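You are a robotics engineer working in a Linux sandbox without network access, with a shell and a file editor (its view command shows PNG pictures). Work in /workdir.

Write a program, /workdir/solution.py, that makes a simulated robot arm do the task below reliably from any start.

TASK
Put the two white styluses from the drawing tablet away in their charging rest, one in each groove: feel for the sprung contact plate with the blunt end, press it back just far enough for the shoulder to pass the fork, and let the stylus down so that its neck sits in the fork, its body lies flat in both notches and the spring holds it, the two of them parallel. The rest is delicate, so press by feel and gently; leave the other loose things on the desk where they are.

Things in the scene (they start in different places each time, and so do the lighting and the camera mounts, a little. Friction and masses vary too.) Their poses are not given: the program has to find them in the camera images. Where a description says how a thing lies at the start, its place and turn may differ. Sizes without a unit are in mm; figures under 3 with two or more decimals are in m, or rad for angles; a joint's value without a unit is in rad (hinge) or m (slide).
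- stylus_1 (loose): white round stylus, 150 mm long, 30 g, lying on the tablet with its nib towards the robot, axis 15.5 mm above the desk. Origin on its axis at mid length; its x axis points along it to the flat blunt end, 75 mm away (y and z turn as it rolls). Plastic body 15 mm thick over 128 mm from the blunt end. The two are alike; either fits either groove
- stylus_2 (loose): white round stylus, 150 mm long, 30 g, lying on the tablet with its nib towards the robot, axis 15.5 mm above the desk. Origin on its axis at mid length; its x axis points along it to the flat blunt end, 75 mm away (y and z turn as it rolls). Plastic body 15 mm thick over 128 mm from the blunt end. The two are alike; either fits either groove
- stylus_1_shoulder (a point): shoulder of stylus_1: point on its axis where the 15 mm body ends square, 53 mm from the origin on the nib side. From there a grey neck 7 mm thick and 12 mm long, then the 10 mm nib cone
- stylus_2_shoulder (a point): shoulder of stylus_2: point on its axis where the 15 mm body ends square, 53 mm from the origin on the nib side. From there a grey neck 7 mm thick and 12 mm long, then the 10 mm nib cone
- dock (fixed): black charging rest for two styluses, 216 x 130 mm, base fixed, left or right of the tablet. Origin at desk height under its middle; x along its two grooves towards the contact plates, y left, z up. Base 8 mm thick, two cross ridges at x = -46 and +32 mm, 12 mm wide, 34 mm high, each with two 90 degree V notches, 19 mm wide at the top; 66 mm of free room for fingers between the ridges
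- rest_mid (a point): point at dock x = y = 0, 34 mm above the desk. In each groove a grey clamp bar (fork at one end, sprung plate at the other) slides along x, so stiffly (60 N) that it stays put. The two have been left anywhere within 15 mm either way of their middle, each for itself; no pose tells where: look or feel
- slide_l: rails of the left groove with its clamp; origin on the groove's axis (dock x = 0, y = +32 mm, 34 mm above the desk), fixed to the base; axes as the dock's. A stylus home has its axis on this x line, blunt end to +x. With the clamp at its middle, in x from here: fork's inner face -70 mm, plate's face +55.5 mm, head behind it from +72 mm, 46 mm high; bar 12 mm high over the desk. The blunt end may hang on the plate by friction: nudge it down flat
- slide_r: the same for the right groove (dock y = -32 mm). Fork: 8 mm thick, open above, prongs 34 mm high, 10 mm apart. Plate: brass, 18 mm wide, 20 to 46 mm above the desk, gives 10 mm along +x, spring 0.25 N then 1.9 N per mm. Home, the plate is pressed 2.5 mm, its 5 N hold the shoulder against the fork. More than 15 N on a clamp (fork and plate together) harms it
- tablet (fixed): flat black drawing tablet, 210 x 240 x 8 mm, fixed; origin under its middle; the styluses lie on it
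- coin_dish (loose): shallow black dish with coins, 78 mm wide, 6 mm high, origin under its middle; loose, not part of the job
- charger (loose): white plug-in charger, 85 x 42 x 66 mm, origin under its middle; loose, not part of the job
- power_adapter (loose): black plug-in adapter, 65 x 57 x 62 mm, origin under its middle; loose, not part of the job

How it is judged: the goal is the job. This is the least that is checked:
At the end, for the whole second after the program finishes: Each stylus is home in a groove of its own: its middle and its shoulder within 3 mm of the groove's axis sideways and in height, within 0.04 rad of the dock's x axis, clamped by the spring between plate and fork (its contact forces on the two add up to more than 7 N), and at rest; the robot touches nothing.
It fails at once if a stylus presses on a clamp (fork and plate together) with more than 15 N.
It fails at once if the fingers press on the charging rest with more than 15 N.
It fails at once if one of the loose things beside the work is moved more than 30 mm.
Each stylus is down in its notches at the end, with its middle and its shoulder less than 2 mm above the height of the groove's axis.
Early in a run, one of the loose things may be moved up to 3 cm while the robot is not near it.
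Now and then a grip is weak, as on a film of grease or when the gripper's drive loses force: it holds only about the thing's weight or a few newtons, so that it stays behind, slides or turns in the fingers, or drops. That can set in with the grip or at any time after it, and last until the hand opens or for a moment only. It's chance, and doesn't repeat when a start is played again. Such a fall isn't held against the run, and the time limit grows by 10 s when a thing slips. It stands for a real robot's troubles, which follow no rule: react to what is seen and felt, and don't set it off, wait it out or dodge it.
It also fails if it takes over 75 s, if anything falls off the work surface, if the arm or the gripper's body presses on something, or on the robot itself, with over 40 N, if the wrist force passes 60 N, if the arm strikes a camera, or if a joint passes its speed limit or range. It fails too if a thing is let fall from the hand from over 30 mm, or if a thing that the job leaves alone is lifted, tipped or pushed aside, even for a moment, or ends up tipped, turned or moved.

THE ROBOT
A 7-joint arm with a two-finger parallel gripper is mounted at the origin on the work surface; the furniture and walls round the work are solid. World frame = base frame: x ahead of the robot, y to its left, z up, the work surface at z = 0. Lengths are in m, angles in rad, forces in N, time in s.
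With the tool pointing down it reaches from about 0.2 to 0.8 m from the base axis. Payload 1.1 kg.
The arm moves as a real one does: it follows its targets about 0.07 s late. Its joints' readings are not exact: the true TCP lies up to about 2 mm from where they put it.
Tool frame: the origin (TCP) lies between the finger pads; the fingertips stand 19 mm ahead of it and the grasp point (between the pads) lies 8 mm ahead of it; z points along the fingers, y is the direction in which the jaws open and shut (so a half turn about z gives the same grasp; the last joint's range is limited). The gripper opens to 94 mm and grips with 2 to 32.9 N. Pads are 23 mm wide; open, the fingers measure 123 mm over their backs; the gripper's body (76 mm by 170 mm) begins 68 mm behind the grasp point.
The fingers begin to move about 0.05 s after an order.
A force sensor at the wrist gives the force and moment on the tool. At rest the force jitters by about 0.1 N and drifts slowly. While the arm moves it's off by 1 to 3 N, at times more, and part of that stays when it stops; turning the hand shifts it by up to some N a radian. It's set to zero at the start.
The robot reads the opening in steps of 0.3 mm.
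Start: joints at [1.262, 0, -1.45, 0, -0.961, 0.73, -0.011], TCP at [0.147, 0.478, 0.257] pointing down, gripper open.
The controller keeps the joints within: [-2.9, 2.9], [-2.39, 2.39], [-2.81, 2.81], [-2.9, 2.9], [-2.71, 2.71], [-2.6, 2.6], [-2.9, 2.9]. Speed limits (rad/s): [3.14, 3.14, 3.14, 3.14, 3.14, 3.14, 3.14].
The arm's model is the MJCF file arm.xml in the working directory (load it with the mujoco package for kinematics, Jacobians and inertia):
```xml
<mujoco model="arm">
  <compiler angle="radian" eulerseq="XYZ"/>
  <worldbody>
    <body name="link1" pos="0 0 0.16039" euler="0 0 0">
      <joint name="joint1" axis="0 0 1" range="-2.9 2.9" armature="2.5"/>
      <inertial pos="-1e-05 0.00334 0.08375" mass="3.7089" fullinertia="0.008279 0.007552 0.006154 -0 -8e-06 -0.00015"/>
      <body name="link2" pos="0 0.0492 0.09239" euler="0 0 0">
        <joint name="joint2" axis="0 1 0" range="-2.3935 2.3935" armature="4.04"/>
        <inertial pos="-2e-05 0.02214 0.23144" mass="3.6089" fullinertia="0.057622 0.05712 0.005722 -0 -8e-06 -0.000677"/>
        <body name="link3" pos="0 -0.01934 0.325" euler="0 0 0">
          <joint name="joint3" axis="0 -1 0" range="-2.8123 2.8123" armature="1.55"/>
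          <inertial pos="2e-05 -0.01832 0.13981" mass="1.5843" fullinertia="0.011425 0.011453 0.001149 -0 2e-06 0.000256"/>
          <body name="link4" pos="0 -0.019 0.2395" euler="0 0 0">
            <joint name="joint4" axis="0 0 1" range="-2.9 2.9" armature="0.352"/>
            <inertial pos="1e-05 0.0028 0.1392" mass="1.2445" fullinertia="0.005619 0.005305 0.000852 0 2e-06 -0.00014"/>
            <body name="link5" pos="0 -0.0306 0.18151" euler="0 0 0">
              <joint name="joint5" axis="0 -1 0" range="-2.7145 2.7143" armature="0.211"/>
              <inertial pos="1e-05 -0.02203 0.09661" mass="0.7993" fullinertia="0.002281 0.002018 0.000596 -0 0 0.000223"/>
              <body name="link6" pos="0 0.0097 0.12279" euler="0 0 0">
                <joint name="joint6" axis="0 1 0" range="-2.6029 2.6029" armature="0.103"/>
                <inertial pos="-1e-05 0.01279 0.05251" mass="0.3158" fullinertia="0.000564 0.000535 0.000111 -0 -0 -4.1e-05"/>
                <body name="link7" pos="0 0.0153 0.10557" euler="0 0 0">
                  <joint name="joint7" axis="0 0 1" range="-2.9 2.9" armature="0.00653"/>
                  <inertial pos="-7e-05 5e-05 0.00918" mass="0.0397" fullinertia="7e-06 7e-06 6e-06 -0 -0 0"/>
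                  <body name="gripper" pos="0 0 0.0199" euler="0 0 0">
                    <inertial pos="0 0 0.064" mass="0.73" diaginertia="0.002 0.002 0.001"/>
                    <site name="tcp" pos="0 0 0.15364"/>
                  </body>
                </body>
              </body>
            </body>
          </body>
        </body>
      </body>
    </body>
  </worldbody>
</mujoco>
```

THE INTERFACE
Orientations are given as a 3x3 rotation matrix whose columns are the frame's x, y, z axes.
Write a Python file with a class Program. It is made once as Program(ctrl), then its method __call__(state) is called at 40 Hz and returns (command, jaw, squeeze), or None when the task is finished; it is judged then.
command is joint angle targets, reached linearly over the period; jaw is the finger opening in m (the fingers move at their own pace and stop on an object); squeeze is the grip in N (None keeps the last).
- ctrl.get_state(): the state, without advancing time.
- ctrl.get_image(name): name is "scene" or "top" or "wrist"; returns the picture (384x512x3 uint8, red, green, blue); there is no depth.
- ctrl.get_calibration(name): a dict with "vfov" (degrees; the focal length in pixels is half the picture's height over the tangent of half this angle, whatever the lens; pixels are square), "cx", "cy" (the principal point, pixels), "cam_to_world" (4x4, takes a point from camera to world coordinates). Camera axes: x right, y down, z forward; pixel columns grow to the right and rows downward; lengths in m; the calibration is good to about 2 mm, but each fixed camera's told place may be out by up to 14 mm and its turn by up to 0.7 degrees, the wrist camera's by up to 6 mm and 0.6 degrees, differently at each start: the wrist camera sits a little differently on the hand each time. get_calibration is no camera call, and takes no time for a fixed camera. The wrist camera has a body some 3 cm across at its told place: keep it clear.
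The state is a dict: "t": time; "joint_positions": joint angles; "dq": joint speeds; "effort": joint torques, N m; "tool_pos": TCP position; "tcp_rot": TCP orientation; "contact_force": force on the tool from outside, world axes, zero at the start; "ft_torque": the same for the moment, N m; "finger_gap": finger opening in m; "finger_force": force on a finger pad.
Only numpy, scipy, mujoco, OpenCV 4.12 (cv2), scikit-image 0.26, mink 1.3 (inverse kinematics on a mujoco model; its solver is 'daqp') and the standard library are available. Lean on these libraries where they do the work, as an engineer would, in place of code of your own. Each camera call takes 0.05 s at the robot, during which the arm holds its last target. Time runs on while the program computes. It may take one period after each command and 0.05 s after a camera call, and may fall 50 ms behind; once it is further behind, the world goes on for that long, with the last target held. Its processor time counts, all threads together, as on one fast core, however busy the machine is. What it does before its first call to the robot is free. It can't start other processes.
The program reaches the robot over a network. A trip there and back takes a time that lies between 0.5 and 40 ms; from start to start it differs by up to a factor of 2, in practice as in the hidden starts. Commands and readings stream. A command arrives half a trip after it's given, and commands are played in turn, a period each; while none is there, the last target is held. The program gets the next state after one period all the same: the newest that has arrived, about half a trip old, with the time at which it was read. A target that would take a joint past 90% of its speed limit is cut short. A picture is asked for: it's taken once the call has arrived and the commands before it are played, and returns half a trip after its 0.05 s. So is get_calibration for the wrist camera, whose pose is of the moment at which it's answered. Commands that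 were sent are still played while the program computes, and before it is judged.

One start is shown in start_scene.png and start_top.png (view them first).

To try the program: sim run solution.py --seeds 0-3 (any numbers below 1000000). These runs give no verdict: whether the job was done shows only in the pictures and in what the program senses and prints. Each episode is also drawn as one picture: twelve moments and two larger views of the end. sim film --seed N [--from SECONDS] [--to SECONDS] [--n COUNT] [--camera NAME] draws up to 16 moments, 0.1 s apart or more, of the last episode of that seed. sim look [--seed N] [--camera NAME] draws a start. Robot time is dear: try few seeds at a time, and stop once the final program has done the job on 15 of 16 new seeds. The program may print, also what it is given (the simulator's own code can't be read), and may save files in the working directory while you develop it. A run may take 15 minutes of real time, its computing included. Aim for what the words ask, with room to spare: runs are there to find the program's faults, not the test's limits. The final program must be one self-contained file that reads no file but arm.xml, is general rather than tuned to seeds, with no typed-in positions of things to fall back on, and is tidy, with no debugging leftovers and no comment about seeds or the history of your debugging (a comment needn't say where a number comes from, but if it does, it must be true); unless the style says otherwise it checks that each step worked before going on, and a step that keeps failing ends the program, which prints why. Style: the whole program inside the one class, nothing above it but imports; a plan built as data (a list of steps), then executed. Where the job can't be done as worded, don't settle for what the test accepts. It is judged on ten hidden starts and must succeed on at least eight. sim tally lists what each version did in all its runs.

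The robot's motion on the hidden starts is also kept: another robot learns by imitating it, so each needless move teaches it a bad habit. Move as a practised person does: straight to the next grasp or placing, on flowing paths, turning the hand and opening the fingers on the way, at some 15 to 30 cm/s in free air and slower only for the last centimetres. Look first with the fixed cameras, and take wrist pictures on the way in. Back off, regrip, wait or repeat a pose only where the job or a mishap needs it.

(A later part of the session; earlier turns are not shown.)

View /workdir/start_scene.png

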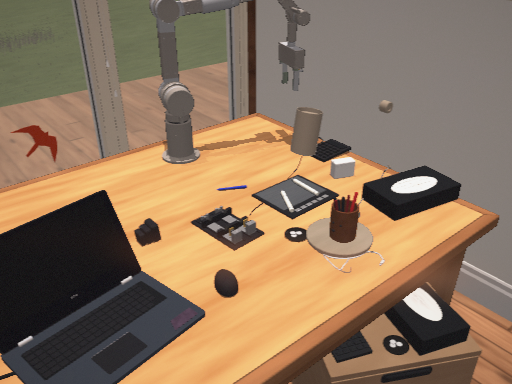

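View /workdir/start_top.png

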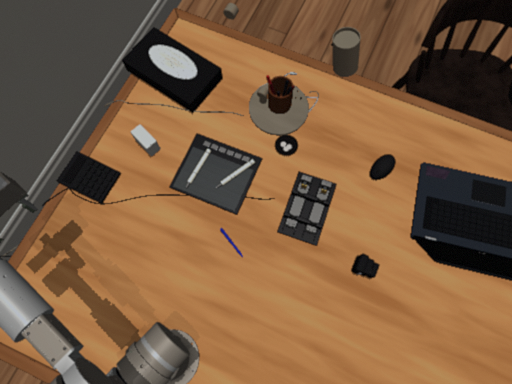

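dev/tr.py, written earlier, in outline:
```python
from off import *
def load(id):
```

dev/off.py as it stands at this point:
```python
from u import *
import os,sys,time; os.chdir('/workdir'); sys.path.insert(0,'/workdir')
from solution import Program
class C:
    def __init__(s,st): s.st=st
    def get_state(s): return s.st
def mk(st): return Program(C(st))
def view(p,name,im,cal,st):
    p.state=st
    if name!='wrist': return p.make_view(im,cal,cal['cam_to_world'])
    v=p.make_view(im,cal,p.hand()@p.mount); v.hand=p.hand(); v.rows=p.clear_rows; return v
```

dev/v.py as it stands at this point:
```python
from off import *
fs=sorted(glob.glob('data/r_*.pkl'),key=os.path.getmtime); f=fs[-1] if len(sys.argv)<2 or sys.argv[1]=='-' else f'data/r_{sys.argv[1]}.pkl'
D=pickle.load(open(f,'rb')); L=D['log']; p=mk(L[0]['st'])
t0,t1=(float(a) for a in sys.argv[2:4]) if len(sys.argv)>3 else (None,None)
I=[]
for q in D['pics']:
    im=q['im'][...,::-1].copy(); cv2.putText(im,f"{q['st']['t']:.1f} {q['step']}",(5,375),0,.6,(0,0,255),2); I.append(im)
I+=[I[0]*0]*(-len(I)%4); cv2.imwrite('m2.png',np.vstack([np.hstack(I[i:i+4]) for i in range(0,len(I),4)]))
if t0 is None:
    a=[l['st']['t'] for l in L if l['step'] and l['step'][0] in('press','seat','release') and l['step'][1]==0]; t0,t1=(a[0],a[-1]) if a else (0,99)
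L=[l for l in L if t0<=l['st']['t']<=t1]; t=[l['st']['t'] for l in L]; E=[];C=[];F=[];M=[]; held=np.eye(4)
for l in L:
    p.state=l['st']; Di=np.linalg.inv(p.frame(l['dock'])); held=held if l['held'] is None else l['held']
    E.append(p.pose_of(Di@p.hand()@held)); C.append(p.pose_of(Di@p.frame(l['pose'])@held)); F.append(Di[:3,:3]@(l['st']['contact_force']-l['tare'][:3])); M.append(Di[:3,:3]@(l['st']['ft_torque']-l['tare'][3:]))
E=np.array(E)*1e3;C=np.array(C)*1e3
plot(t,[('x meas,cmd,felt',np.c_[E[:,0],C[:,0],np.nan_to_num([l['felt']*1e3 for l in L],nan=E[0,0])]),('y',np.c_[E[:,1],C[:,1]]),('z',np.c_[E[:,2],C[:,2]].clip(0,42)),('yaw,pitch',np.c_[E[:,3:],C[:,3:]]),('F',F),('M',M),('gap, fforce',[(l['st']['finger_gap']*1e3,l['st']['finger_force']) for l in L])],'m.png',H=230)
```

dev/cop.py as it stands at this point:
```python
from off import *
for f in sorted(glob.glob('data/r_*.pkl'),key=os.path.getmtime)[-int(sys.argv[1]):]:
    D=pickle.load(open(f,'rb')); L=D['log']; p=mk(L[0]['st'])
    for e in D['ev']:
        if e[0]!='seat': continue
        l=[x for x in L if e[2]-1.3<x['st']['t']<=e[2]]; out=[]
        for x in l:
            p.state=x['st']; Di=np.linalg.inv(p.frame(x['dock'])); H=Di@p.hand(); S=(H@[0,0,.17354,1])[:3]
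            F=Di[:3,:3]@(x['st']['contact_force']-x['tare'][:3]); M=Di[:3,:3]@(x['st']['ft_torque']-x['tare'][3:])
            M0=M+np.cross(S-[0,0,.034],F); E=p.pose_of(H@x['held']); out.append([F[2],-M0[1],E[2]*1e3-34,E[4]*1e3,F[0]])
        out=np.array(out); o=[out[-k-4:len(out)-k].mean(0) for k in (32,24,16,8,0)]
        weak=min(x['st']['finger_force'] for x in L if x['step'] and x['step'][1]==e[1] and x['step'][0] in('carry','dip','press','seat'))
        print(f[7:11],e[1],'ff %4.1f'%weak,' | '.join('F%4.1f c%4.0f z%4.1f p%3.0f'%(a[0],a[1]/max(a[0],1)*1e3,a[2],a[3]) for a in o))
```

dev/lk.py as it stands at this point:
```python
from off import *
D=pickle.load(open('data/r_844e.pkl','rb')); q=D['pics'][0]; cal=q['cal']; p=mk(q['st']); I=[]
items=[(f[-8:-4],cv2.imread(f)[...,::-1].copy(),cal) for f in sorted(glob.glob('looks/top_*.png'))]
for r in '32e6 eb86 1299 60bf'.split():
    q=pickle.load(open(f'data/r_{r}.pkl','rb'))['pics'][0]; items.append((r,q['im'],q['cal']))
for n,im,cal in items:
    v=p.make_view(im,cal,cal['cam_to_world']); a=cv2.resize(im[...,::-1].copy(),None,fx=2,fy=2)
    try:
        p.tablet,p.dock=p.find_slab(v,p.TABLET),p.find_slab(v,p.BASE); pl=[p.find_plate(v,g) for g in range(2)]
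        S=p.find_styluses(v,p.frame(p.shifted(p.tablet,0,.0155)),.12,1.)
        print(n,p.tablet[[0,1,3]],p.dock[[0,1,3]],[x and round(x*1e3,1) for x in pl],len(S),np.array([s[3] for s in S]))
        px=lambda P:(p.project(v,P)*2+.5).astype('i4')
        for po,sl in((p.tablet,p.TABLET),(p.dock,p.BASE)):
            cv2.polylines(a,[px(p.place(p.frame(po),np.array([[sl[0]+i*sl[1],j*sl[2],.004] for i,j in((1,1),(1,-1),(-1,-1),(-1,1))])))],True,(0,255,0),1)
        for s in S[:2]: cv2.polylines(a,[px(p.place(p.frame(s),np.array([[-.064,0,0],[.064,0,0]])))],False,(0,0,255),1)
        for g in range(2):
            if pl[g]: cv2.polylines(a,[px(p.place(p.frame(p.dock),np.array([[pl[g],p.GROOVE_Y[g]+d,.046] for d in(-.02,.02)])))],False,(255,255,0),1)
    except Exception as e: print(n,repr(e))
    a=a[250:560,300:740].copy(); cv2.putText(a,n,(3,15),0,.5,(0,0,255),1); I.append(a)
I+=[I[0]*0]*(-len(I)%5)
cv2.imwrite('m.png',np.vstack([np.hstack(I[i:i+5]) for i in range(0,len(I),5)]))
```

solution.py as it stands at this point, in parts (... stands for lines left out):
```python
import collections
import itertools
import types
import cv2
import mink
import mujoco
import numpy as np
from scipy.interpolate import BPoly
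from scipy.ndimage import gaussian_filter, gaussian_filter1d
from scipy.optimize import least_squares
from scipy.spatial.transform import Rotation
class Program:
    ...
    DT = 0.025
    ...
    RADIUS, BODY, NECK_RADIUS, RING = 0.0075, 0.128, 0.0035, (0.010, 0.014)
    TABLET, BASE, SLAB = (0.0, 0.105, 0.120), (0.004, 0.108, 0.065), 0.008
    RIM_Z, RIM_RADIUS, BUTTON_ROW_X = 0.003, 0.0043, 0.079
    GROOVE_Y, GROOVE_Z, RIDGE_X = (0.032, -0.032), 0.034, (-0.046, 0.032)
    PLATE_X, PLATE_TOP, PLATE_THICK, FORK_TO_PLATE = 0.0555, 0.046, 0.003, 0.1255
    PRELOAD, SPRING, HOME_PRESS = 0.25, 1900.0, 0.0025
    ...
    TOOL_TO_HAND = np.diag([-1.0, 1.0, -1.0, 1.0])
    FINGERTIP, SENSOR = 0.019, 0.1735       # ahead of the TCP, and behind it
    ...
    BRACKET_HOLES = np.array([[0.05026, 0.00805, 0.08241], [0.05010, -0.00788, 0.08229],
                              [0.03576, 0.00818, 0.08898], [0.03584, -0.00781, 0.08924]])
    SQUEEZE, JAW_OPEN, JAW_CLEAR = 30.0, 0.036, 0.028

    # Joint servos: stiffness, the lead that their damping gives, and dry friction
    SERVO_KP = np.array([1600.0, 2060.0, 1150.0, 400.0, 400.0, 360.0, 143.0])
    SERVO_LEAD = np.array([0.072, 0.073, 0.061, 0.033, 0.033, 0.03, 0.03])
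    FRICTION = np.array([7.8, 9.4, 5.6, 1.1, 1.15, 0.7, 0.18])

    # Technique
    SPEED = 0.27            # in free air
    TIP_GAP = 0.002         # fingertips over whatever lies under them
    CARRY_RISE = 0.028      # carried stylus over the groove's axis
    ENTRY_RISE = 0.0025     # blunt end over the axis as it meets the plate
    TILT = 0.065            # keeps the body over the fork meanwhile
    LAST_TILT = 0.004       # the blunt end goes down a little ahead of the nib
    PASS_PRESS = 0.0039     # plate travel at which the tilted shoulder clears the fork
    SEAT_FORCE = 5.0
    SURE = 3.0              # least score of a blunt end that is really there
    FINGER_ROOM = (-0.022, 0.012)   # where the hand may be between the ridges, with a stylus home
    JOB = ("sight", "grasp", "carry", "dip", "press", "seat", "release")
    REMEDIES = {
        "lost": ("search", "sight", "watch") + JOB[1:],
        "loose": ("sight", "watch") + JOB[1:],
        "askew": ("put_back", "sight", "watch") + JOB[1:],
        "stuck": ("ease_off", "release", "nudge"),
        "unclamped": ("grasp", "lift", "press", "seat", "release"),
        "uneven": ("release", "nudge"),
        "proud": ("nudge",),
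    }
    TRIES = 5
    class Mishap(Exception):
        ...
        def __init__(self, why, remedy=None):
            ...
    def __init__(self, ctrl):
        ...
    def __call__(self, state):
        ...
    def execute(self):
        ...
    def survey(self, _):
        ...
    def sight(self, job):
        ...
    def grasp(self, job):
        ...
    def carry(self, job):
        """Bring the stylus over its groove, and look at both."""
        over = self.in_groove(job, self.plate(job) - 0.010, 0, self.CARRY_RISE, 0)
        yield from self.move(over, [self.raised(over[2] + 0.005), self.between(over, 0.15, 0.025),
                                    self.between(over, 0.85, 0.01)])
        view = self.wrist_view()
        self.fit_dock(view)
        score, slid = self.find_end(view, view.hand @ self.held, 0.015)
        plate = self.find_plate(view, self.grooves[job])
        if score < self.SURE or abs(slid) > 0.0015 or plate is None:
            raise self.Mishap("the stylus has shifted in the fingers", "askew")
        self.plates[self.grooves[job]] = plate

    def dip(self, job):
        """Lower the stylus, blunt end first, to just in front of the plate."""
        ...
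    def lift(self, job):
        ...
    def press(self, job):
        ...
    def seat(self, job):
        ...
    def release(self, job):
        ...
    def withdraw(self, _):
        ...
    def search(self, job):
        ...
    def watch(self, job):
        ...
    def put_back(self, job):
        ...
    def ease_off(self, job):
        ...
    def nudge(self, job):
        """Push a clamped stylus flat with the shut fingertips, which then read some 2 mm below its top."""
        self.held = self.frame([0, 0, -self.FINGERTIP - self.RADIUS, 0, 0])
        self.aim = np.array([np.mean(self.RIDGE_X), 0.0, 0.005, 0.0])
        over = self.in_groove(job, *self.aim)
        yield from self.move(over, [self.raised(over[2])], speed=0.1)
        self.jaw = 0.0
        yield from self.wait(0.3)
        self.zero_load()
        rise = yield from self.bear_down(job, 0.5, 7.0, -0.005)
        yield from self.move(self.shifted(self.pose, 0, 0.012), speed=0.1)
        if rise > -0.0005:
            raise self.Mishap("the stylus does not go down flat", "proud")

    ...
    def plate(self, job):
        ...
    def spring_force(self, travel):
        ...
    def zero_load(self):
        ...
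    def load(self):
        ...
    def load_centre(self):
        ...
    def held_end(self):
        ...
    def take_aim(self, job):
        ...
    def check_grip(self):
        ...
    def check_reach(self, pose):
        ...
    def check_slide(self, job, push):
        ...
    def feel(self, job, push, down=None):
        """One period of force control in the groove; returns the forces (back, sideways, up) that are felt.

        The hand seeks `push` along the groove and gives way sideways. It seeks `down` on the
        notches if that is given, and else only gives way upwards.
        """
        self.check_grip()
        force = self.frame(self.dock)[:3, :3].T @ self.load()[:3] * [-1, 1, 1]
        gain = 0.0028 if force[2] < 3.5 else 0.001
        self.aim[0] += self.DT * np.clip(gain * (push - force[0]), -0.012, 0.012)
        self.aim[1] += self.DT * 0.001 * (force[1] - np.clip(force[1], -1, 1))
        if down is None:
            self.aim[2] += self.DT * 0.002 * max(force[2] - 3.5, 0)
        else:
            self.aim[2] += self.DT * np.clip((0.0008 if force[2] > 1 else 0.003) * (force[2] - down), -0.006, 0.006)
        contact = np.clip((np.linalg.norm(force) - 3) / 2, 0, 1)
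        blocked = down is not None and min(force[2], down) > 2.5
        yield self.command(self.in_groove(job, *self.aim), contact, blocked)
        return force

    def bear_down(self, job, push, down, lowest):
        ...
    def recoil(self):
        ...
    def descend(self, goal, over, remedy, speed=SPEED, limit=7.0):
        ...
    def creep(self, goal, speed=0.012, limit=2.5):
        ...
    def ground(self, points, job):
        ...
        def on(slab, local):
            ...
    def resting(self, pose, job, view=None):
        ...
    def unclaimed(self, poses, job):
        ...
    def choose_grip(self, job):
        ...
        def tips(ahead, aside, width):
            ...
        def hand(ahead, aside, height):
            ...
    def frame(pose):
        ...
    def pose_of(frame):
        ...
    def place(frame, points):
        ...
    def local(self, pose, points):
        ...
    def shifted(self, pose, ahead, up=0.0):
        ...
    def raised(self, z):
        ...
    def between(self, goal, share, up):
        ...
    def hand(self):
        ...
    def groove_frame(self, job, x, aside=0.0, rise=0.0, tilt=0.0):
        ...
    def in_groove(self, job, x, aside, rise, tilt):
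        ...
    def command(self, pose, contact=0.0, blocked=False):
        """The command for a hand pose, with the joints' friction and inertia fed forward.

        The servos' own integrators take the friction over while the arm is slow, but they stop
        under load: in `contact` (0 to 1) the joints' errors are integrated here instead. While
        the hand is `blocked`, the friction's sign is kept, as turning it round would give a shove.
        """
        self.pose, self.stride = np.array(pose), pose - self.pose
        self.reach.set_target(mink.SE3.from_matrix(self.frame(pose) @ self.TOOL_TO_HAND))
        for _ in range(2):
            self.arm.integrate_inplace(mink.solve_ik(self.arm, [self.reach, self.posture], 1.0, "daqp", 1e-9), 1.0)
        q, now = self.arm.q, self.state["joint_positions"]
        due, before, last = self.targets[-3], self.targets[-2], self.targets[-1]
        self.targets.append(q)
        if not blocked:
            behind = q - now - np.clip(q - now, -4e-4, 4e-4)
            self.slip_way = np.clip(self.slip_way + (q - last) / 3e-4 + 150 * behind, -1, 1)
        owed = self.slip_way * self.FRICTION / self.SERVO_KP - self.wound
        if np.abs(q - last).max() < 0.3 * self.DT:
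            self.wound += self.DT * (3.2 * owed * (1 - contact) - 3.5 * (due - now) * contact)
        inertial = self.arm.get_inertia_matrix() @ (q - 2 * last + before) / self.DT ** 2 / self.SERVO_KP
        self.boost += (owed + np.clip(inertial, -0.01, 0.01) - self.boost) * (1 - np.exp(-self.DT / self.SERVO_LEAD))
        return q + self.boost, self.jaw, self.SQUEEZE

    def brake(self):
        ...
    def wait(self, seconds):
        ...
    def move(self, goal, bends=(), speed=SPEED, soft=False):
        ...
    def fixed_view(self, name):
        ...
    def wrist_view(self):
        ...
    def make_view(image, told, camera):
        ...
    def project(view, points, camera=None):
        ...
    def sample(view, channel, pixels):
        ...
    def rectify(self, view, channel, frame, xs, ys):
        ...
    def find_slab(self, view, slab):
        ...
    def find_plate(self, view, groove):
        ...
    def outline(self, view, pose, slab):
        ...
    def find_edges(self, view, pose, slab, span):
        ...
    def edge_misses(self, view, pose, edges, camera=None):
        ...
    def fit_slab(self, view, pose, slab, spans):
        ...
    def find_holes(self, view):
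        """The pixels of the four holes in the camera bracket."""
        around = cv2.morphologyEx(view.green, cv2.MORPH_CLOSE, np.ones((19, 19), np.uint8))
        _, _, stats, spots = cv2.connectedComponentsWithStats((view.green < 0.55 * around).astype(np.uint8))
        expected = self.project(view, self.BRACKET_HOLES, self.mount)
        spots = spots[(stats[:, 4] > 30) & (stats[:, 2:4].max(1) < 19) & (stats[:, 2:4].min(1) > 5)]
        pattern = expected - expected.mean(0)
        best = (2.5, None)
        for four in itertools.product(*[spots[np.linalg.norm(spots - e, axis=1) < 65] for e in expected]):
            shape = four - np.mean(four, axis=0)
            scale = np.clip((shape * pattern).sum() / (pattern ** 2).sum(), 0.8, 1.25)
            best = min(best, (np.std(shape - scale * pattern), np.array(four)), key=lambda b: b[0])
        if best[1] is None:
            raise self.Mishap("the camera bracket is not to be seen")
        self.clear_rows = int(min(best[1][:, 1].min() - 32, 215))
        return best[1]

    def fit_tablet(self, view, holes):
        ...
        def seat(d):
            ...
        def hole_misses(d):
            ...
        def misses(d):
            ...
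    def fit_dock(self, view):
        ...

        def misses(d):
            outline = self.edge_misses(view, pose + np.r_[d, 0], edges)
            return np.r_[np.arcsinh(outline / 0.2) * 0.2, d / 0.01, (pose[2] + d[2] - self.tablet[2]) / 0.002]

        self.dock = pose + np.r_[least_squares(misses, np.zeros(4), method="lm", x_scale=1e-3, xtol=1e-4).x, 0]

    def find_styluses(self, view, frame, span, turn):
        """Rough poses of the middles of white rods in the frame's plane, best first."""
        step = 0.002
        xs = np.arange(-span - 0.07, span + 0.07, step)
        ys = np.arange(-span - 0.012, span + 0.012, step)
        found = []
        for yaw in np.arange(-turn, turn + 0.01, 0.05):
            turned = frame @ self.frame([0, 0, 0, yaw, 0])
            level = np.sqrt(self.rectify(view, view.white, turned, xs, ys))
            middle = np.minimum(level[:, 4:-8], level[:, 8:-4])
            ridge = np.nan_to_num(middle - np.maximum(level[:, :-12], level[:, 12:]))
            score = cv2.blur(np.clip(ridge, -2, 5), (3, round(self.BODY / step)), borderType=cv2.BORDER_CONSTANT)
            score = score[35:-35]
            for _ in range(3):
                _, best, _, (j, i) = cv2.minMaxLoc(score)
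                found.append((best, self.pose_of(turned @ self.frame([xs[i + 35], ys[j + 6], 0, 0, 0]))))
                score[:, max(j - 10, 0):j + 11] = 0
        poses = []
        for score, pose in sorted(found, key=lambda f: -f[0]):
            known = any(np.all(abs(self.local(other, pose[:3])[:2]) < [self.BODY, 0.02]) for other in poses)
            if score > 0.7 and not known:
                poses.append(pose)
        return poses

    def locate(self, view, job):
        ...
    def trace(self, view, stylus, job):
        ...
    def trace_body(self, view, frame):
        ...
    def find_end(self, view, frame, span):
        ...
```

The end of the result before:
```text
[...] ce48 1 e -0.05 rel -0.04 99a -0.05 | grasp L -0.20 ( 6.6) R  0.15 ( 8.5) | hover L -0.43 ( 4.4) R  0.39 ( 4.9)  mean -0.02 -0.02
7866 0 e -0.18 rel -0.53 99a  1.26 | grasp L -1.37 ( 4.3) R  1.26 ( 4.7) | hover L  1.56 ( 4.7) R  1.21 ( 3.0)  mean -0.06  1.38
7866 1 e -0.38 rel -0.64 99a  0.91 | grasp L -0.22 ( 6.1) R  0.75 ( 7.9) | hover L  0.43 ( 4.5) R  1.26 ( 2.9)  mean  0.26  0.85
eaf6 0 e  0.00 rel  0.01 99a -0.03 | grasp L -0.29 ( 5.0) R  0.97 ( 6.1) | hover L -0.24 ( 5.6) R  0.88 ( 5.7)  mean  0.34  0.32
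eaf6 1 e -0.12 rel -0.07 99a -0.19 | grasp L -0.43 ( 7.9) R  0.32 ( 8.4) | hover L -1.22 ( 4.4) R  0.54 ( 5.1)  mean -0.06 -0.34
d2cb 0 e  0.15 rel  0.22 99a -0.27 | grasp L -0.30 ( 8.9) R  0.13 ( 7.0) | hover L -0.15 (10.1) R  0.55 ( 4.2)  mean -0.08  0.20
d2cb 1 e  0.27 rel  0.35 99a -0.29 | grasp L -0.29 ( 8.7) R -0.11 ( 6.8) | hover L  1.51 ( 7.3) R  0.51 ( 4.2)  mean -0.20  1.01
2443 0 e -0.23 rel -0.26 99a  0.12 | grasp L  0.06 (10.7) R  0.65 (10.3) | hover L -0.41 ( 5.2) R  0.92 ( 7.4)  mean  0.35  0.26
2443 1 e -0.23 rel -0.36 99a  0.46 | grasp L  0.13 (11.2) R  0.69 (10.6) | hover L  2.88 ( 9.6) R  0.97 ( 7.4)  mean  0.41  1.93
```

```bash
cd /workdir; python - <<'E'
s=open('solution.py').read()
def R(a,b):
    global s
    assert s.count(a)==1,a
    s=s.replace(a,b)
R("""        self.plates[self.grooves[job]] = plate

""","""        self.plates[self.grooves[job]] = plate
        self.centre_dock(view, self.grooves[job])

""")
R("""    def find_styluses(self""","""    def centre_dock(self, view, groove):
        \"\"\"Correct the rest's place sideways by where a plate's top is seen against the outline.

        A leftover roll of the camera moves the outline further than the plate, which is nearer
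        to it: the two differ by only a part of the outline's error.
        \"\"\"
        top = self.frame([self.plates[groove] + self.PLATE_THICK / 2, self.GROOVE_Y[groove], self.PLATE_TOP, 0, 0])
        ys = np.linspace(-0.016, 0.016, 321)
        warm = self.rectify(view, view.warm, self.frame(self.dock) @ top, np.linspace(-0.001, 0.001, 9), ys).mean(0)
        brass = np.interp(warm, np.percentile(warm, [15, 75]) @ [[0.7, 0.3], [0.3, 0.7]], [0, 1])
        self.dock[:3] += self.frame(self.dock)[:3, 1] * np.clip(2.8 * (brass @ ys) / brass.sum(), -0.002, 0.002)

    def find_styluses(self""")
R("""        self.aim[1] += self.DT * 0.001 * (force[1] - np.clip(force[1], -1, 1))
""","""        slack = 0.4 if down is not None and force[2] > 2 else 1.0
        self.aim[1] += self.DT * 0.001 * (force[1] - np.clip(force[1], -slack, slack))
""")
R("""        if not blocked:
            behind = q - now - np.clip(q - now, -4e-4, 4e-4)
            self.slip_way = np.clip(self.slip_way + (q - last) / 3e-4 + 150 * behind, -1, 1)
""","""        behind = q - now - np.clip(q - now, -4e-4, 4e-4)
        free = self.SIDEWAYS_JOINTS if blocked else 1
        self.slip_way = np.clip(self.slip_way + free * ((q - last) / 3e-4 + 150 * behind), -1, 1)
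""")
R("""        the hand is `blocked`, the friction's sign is kept, as turning it round would give a shove.
""","""        the hand is `blocked` from below, the joints that bear down keep their friction's sign,
        as turning it round would give a shove.
""")
R("""    FRICTION = np.array([7.8, 9.4, 5.6, 1.1, 1.15, 0.7, 0.18])
""","""    FRICTION = np.array([7.8, 9.4, 5.6, 1.1, 1.15, 0.7, 0.18])
    SIDEWAYS_JOINTS = np.array([1, 0, 0, 1, 0, 0, 1])
""")
R("        if rise > -0.0005:\n","        if rise > 0:\n")
open('solution.py','w').write(s)
E
head -5 dev/sweep.py > dev/insp.py; python dev/mk.py dev/insp.py; for s in 107 15 201 10; do sim run dev/run.py --seeds $s | grep -E 'seed .*ran|peaks|seat|fail|id |WEAK|bear|release'; done
cat > dev/fk2.py <<'E'
from tr import *
rows=[]
for f in sorted(glob.glob('data/r_*.pkl'),key=os.path.getmtime)[-int(sys.argv[1]):]:
    D,P,p=load(f)
    for g,q in ((0,P[-2]),(1,P[-1])):
        v=view(p,'wrist',q['im'],p.lens,q['st']); v.rows=None
        H=p.frame(p.dock)@p.frame([p.plates[g]-.1255,p.GROOVE_Y[g],.034,0,0])
        xs=np.arange(.012,-.018,-.0001); ys=np.arange(.02,-.02,-.0001)
        im=np.dstack([np.nan_to_num(p.rectify(v,q['im'][...,c].astype('f4'),H,xs,ys)) for c in (2,1,0)]); im=(255*(im/255)**.7).astype('u1')
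        cv2.line(im,(200,0),(200,440),(0,0,255),1)
        cv2.putText(im,f'{f[7:11]} g{g}',(5,20),0,.7,(0,255,0),2); rows.append(im)
rows+=[rows[0]*0]*(-len(rows)%4)
cv2.imwrite('m.png',np.vstack([np.hstack(rows[i:i+4]) for i in range(0,len(rows),4)]))
E
cd dev; python fk2.py 4
```

View /workdir/m.png

```text
seed 107: ran (25.37 s, 0.31 s of it while the program computed)
  peaks (forces smoothed over 0.04 s; joint_speed as a share of its limit): {'wrist_N': 8.46, 'joint_speed': 0.27}
         bear -0.31 cop 2
    10.57 seat 0 end [69.62 32.16 33.69  0.37 -0.14] felt-seen 0.25 F [-5.96 -1.13  5.8 ] cop 2
    10.77 release 0 pressed 2.6980172856167774 end [4.07 2.62]
    15.84 carry 1 dock [564.31 180.24  -0.15  22.22   0.  ] pl [66.37 56.92] held [ 64.25   0.   -13.45   0.     0.  ] end [4.71 0.03]  WEAK 2.7
    'dip' failed: something was in the way
    16.84 release 1 pressed 0.3454432361799445 end [ 4.   -2.47]
    'release' failed: the spring does not hold the stylus
         bear -0.4 cop -10
    21.07 seat 1 end [ 60.   -31.88  33.6    0.36  -0.54] felt-seen 0.29 F [-5.56 -1.25  5.94] cop -10
    21.27 release 1 pressed 2.6960453274939287 end [4.14 2.61]
    id 271a
seed 15: ran (24.27 s, 0.45 s of it while the program computed)
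  peaks (forces smoothed over 0.04 s; joint_speed as a share of its limit): {'wrist_N': 8.5, 'joint_speed': 0.22}
         bear 0.56 cop -15
    10.53 seat 0 end [69.86 32.1  34.56 -0.   -0.82] felt-seen 0.88 F [-5.38 -0.95  6.02] cop -15
    10.73 release 0 pressed 2.5969614357655573 end [4.26 2.4 ]
         bear -0.15 cop -15
    19.97 seat 1 end [ 56.77 -31.73  33.85   0.13  -0.2 ] felt-seen 0.60 F [-5.42 -0.72  5.71] cop -15
    20.17 release 1 pressed 2.647422239443781 end [3.89 2.23]
    id 5d62
seed 201: ran (23.57 s, 0.44 s of it while the program computed)
  peaks (forces smoothed over 0.04 s; joint_speed as a share of its limit): {'wrist_N': 9.73, 'joint_speed': 0.35}
         bear -0.56 cop -15
    10.21 seat 0 end [ 61.61 -32.19  33.44  -0.44   1.28] felt-seen -0.19 F [-6.41  0.48  7.26] cop -15
    10.41 release 0 pressed 2.5847645075819865 end [4.52 2.53]
         bear -0.76 cop -5
    19.30 seat 1 end [54.56 31.69 33.24 -0.13  0.78] felt-seen -0.78 F [-6.79 -0.49  6.53] cop -5
    19.50 release 1 pressed 2.537995954166719 end [4.43 2.59]
    id 1aa2
seed 10: ran (23.87 s, 0.24 s of it while the program computed)
  peaks (forces smoothed over 0.04 s; joint_speed as a share of its limit): {'wrist_N': 8.62, 'joint_speed': 0.24}
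    6.70 carry 0 dock [538.13 156.93  -0.18 107.53   0.  ] pl [56.36 54.84] held [ 64.19   0.   -13.58   0.     0.  ] end [4.8  0.06]  WEAK 6.7
    7.60 dip 0   WEAK 6.7
    8.62 press 0 end [61.47 31.78 35.56 -0.21 69.89] felt-seen 1.41 F [-7.28 -0.11  1.23] cop 98  WEAK 6.7
         bear 0.91 cop -21
    10.47 seat 0 end [61.39 32.16 34.91  0.4  -0.5 ] felt-seen 2.14 F [-5.73 -0.35  5.84] cop -21
    10.68 release 0 pressed 2.4813010519080523 end [4.47 2.01]
         bear -0.06 cop -4
    19.55 seat 1 end [ 57.55 -32.12  33.94  -0.37  -0.86] felt-seen -0.20 F [-6.19  1.16  5.83] cop -4
    19.75 release 1 pressed 2.444254601201734 end [4.65 1.89]
    id 3b5e
```

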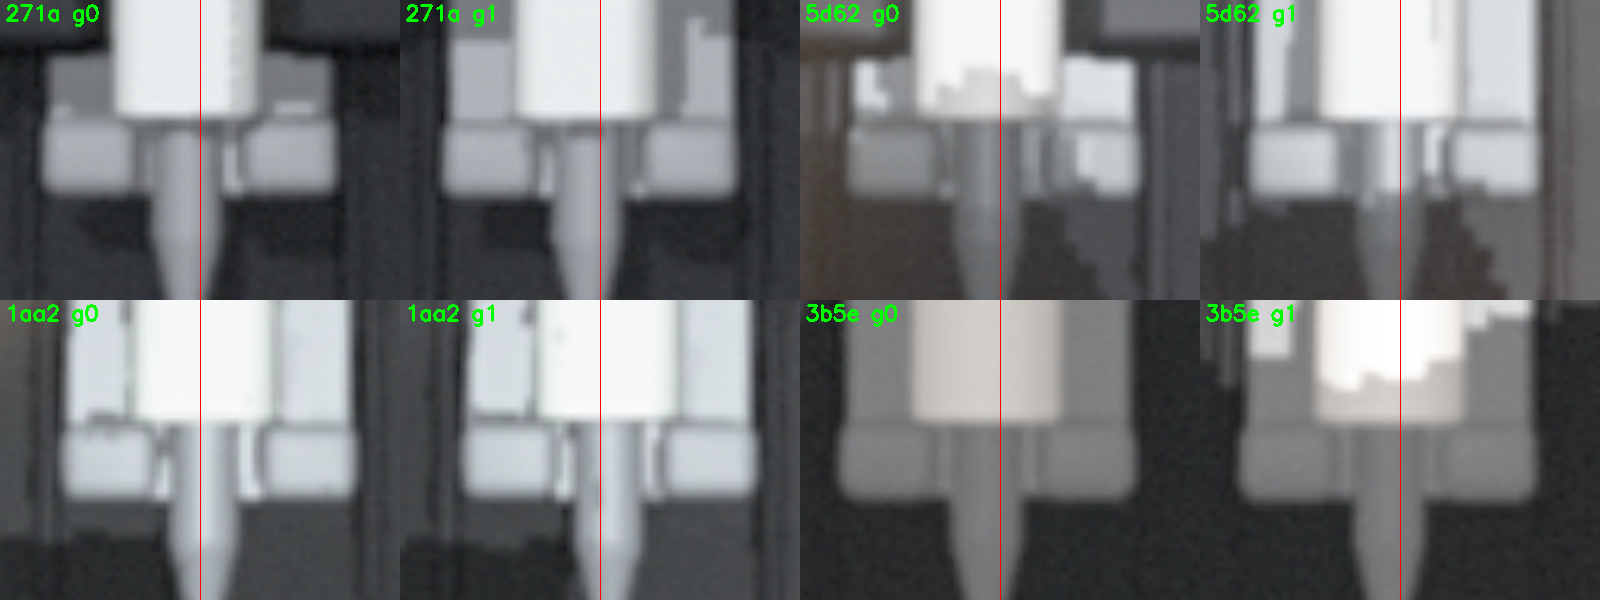

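```bash
cd /workdir; awk 'length>120' solution.py; md5sum solution.py; sim run solution.py --seeds 300-303; sim run solution.py --seeds 304-307
```

```text
667a41c7d4820278981eadc30735cb24  solution.py
seed 300: ran (21.35 s, 0.32 s of it while the program computed)
  peaks (forces smoothed over 0.04 s; joint_speed as a share of its limit): {'wrist_N': 10.68, 'joint_speed': 0.17}
seed 301: ran (1.4 s)
  peaks (forces smoothed over 0.04 s; joint_speed as a share of its limit): {'wrist_N': 0.01, 'joint_speed': 0.0}
  printed:
    Stopping: 'survey' failed for good: the camera bracket is not to be seen
seed 302: ran (24.4 s, 0.29 s of it while the program computed)
  peaks (forces smoothed over 0.04 s; joint_speed as a share of its limit): {'wrist_N': 10.33, 'joint_speed': 0.22}
  printed:
    'seat' failed: the stylus was not felt to lie in both notches
seed 303: ran (21.77 s, 0.3 s of it while the program computed)
  peaks (forces smoothed over 0.04 s; joint_speed as a share of its limit): {'wrist_N': 10.69, 'joint_speed': 0.24}
seed 300 drawn, picture: /workdir/pics/film_51_300.png
seed 302 drawn, picture: /workdir/pics/film_51_302.png
seed 303 drawn, picture: /workdir/pics/film_51_303.png
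4 run
seed 304: ran (21.57 s, 0.54 s of it while the program computed)
  peaks (forces smoothed over 0.04 s; joint_speed as a share of its limit): {'wrist_N': 9.26, 'joint_speed': 0.19}
seed 305: ran (21.49 s, 0.28 s of it while the program computed)
  peaks (forces smoothed over 0.04 s; joint_speed as a share of its limit): {'wrist_N': 9.05, 'joint_speed': 0.22}
seed 306: ran (23.85 s, 0.29 s of it while the program computed)
  peaks (forces smoothed over 0.04 s; joint_speed as a share of its limit): {'wrist_N': 11.5, 'joint_speed': 0.34}
  printed:
    'seat' failed: the stylus was not felt to lie in both notches
seed 307: ran (21.56 s, 0.25 s of it while the program computed)
  peaks (forces smoothed over 0.04 s; joint_speed as a share of its limit): {'wrist_N': 9.37, 'joint_speed': 0.19}
seed 304 drawn, picture: /workdir/pics/film_55_304.png
seed 305 drawn, picture: /workdir/pics/film_55_305.png
seed 306 drawn, picture: /workdir/pics/film_55_306.png
seed 307 drawn, picture: /workdir/pics/film_55_307.png
4 run
```

```bash
cd /workdir; for i in 301 $(seq 1001 1059); do f=$(sim look --seed $i --camera wrist | awk '{print $2}'); mv $f looks/wrist_$i.png; done
cd dev; cat > hl.py <<'E'
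from off import *
D=pickle.load(open('data/r_844e.pkl','rb')); q=D['pics'][1]; cal=q['cal']; p=mk(q['st']); I=[]
for f in sorted(glob.glob('looks/wrist_*.png'),key=lambda f:int(f[12:-4])):
    im=cv2.imread(f)[...,::-1].copy(); v=p.make_view(im,cal,cal['cam_to_world']); a=im[...,::-1].copy()
    p.mount=np.linalg.inv(p.hand())@cal['cam_to_world']; p.mount[:3,3]=[.072,-.008,.133]
    try:
        for h in p.find_holes(v): cv2.circle(a,tuple(h.round().astype(int)),12,(0,255,0),1)
    except p.Mishap: print(f,'none')
    a=a[170:384,140:360].copy(); cv2.putText(a,f[12:-4],(3,15),0,.5,(0,0,255),1); I.append(a)
cv2.imwrite('m.png',np.vstack([np.hstack(I[i:i+10]) for i in range(0,len(I),10)]))
E
python hl.py
```

View /workdir/m.png

```text
looks/wrist_301.png none
```

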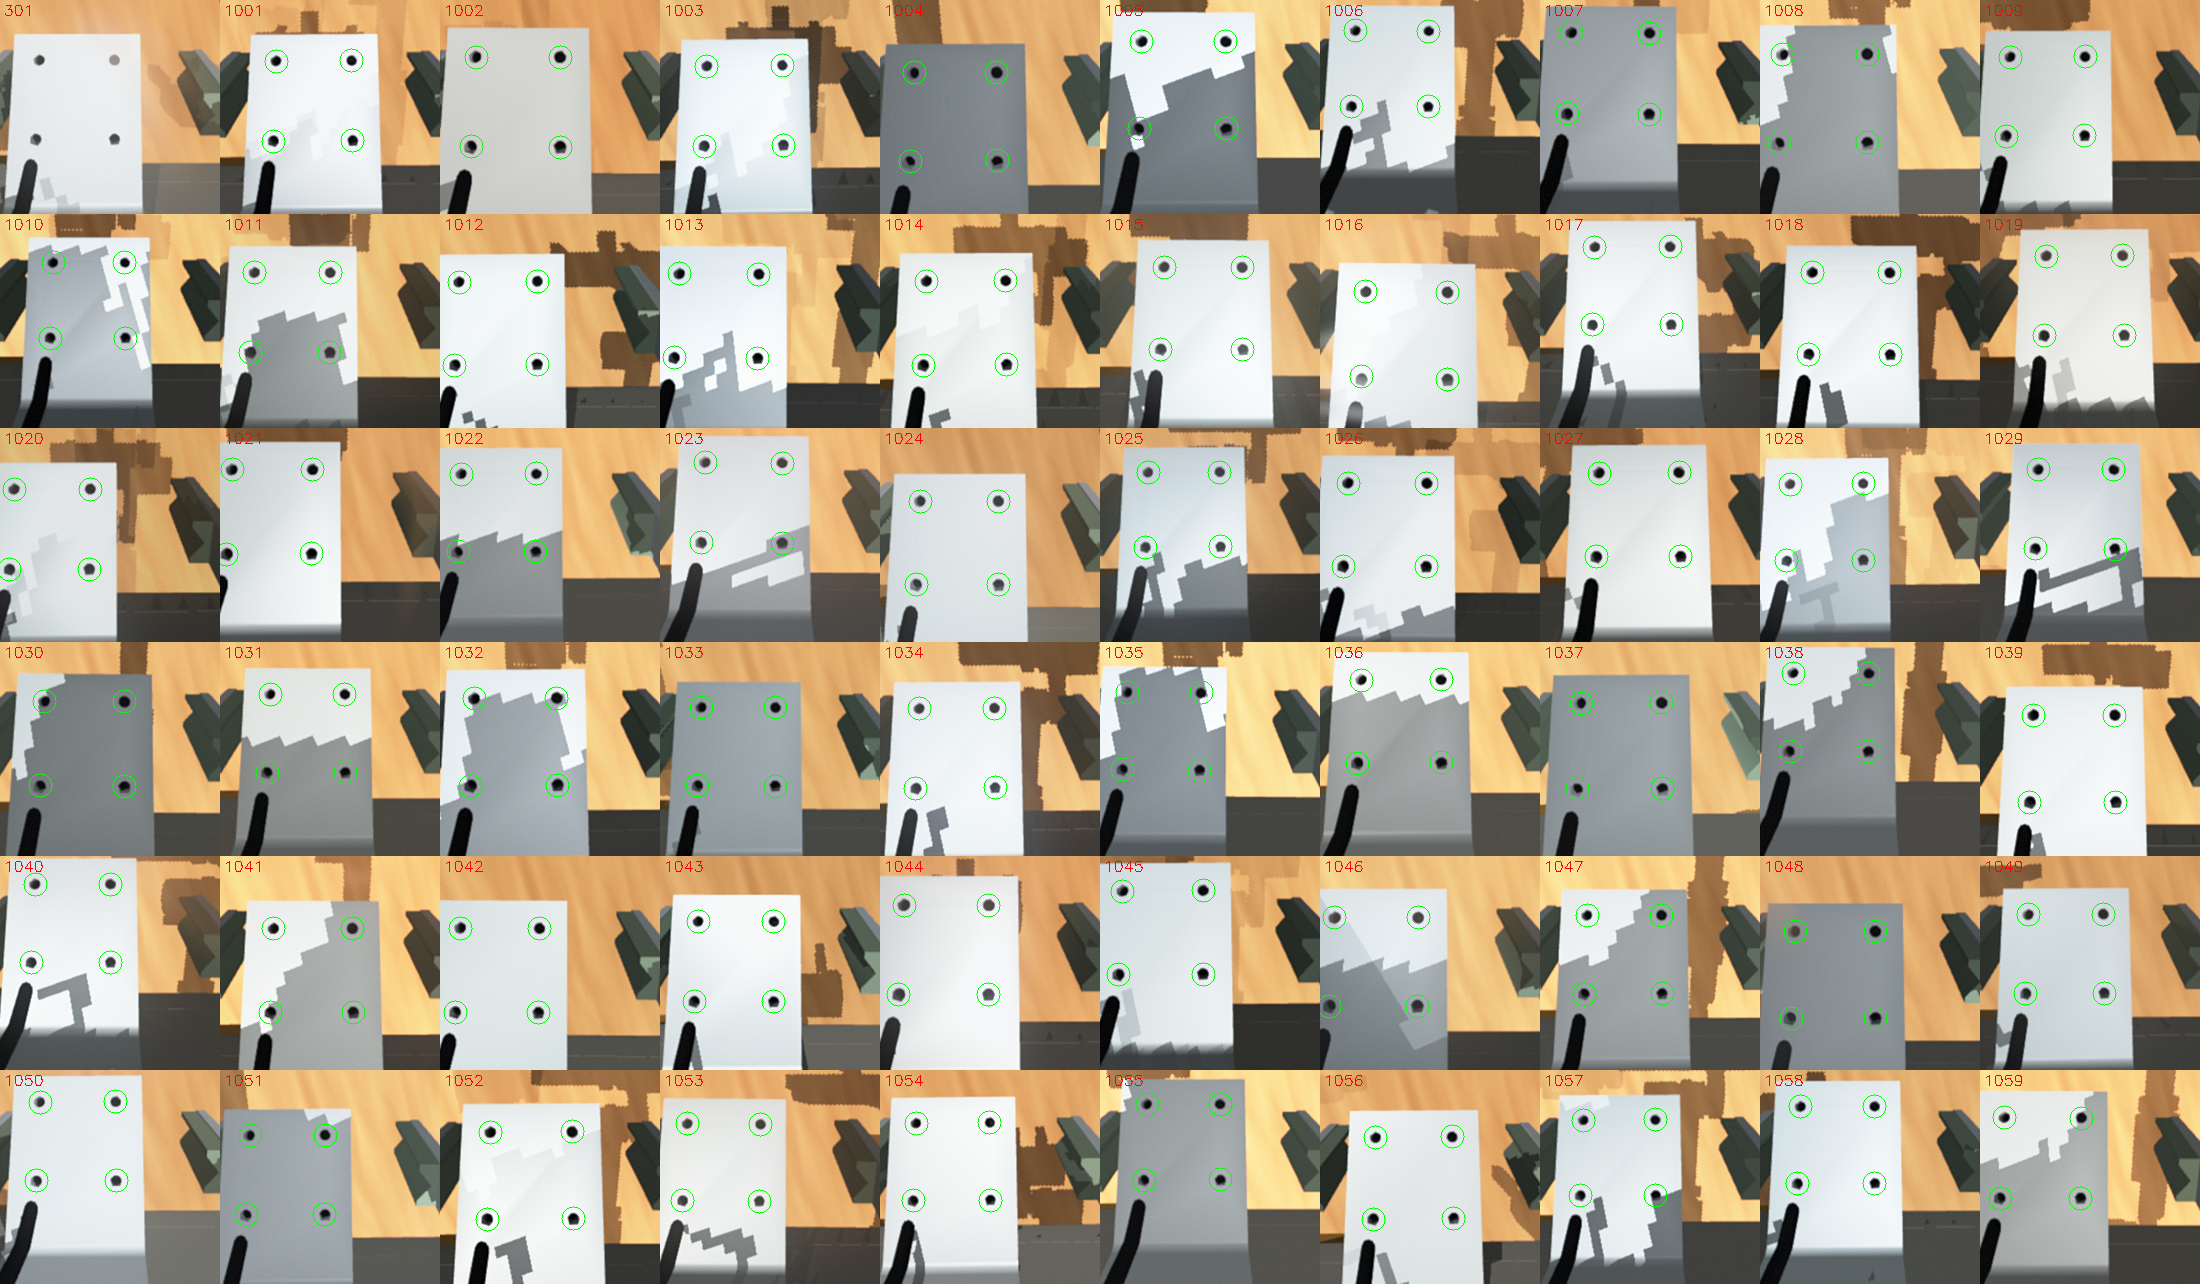

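```bash
cd /workdir; cp solution.py dev/soldbg.py; python - <<'E'
s=open('solution.py').read()
def R(a,b):
    global s
    assert s.count(a)==1,a
    s=s.replace(a,b)
R("""        around = cv2.morphologyEx(view.green, cv2.MORPH_CLOSE, np.ones((19, 19), np.uint8))
        _, _, stats, spots = cv2.connectedComponentsWithStats((view.green < 0.55 * around).astype(np.uint8))
""","""        depth = cv2.morphologyEx(view.green, cv2.MORPH_BLACKHAT, np.ones((19, 19), np.uint8))
        deepest = cv2.dilate(depth, np.ones((17, 17), np.uint8))
        _, _, stats, spots = cv2.connectedComponentsWithStats((depth > np.maximum(deepest / 2, 12)).astype(np.uint8))
""")
open('solution.py','w').write(s)
E
cd dev; cat > hl2.py <<'E'
from off import *
import soldbg
D=pickle.load(open('data/r_844e.pkl','rb')); q=D['pics'][1]; cal=q['cal']; p=mk(q['st']); o=soldbg.Program(C(q['st'])); d=[]
for f in sorted(glob.glob('looks/wrist_*.png'),key=lambda f:int(f[12:-4])):
    im=cv2.imread(f)[...,::-1].copy(); v=p.make_view(im,cal,cal['cam_to_world'])
    p.mount=np.linalg.inv(p.hand())@cal['cam_to_world']; p.mount[:3,3]=[.072,-.008,.133]; o.mount=p.mount
    t=time.time(); h=p.find_holes(v); t=time.time()-t
    try: e=h-o.find_holes(v); d.append(e); abs(e).max()>.5 and print(f,e.ravel().round(1))
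    except o.Mishap: print(f,h.ravel())
print(np.mean(d,0).ravel(),np.std(d,0).ravel(),t)
E
python hl2.py; cd ..; python dev/mk.py dev/insp.py; sim run dev/run.py --seeds 301; cd dev; python v.py
```

View /workdir/m2.png

```text
looks/wrist_301.png [179.2237 229.6974 254.1379 229.6092 175.4659 308.9773 254.2209 308.6395]
looks/wrist_1016.png [ 0.   0.  -0.1 -0.1 -0.4  2.2 -0.   0.1]
looks/wrist_1030.png [-0.7  0.2 -0.1  0.  -0.  -0.  -0.1 -0.1]
looks/wrist_1035.png [-0.1  0.1  0.6  0.1  0.  -0.1 -0.1 -0.2]
looks/wrist_1048.png [-0.7  0.2  0.   0.  -0.7  0.4  0.1  0. ]
looks/wrist_1057.png [-0.1  0.1  0.2 -0.   0.1 -0.2 -0.2 -0.6]
[-0.0143  0.0146  0.0083  0.0018 -0.009   0.0306  0.0024 -0.0427] [0.1626 0.0936 0.1105 0.072  0.1696 0.3166 0.0843 0.1244] 0.004029273986816406
seed 301: ran (26.62 s, 0.38 s of it while the program computed)
  peaks (forces smoothed over 0.04 s; joint_speed as a share of its limit): {'wrist_N': 10.52, 'joint_speed': 0.4}
  printed:
    3.62 survey None mount [ 73.58  -8.42 134.7 ] tab [ 595.68 -169.67   -0.03  176.38    0.  ] dock [ 558.9   113.24   -0.03 -267.52    0.  ] pl [59.6  51.17]
    3.62 sight 0 [592.23 -99.94  15.47 580.39   0.  ]
    5.23 grasp 0 held [ 65.4    0.   -13.74   0.     0.  ] gap 14.5 end [ 5.06 -0.24]
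    6.88 carry 0 dock [ 561.5   115.89    0.38 -272.24    0.  ] pl [57.98 51.17] held [ 65.4    0.   -13.74   0.     0.  ] end [ 5.19 -0.03]
    7.81 dip 0 
    8.91 press 0 end [63.76 31.78 35.75  0.15 69.3 ] felt-seen 2.03 F [-7.37  0.45  0.78] cop 131
         bear 1.9 cop -2
    10.56 seat 0 end [63.86 32.   35.9   0.08  0.14] felt-seen 2.84 F [-6.02 -1.43  5.69] cop -2
    'seat' failed: the stylus was not felt to lie in both notches
    10.76 release 0 pressed 2.741008506538266 end [4.61 2.21]
         bear -0.92 cop -3
    13.73 nudge 0 end [-5.68 31.43 44.84 -0.26 -0.77] felt-seen -63.49 F [ 0.07 -0.09  0.25] cop -13
    15.53 sight 1 [ 600.78 -220.54   15.47 -318.54    0.  ]
    16.67 grasp 1 held [ 62.17   0.   -13.02   0.     0.  ] gap 14.5 end [ 5.12 -0.09]
    18.44 carry 1 dock [ 560.77  113.84    0.15 -270.27    0.  ] pl [57.98 49.78] held [ 62.17   0.   -13.02   0.     0.  ] end [4.68 0.07]
    19.37 dip 1 
    20.24 press 1 end [ 53.17 -32.29  35.59   0.11  69.87] felt-seen -0.33 F [-7.3   0.18  0.6 ] cop 132
         bear -0.28 cop -13
    22.32 seat 1 end [ 52.63 -31.81  33.72   0.76   0.98] felt-seen -0.33 F [-6.28 -1.85  8.36] cop -13
    22.52 release 1 pressed 2.435033425085706 end [4.71 2.25]
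    23.30 withdraw None 
    25.27 inspect None 
    id f66d
seed 301 drawn, picture: /workdir/pics/film_56_301.png
1 run
```

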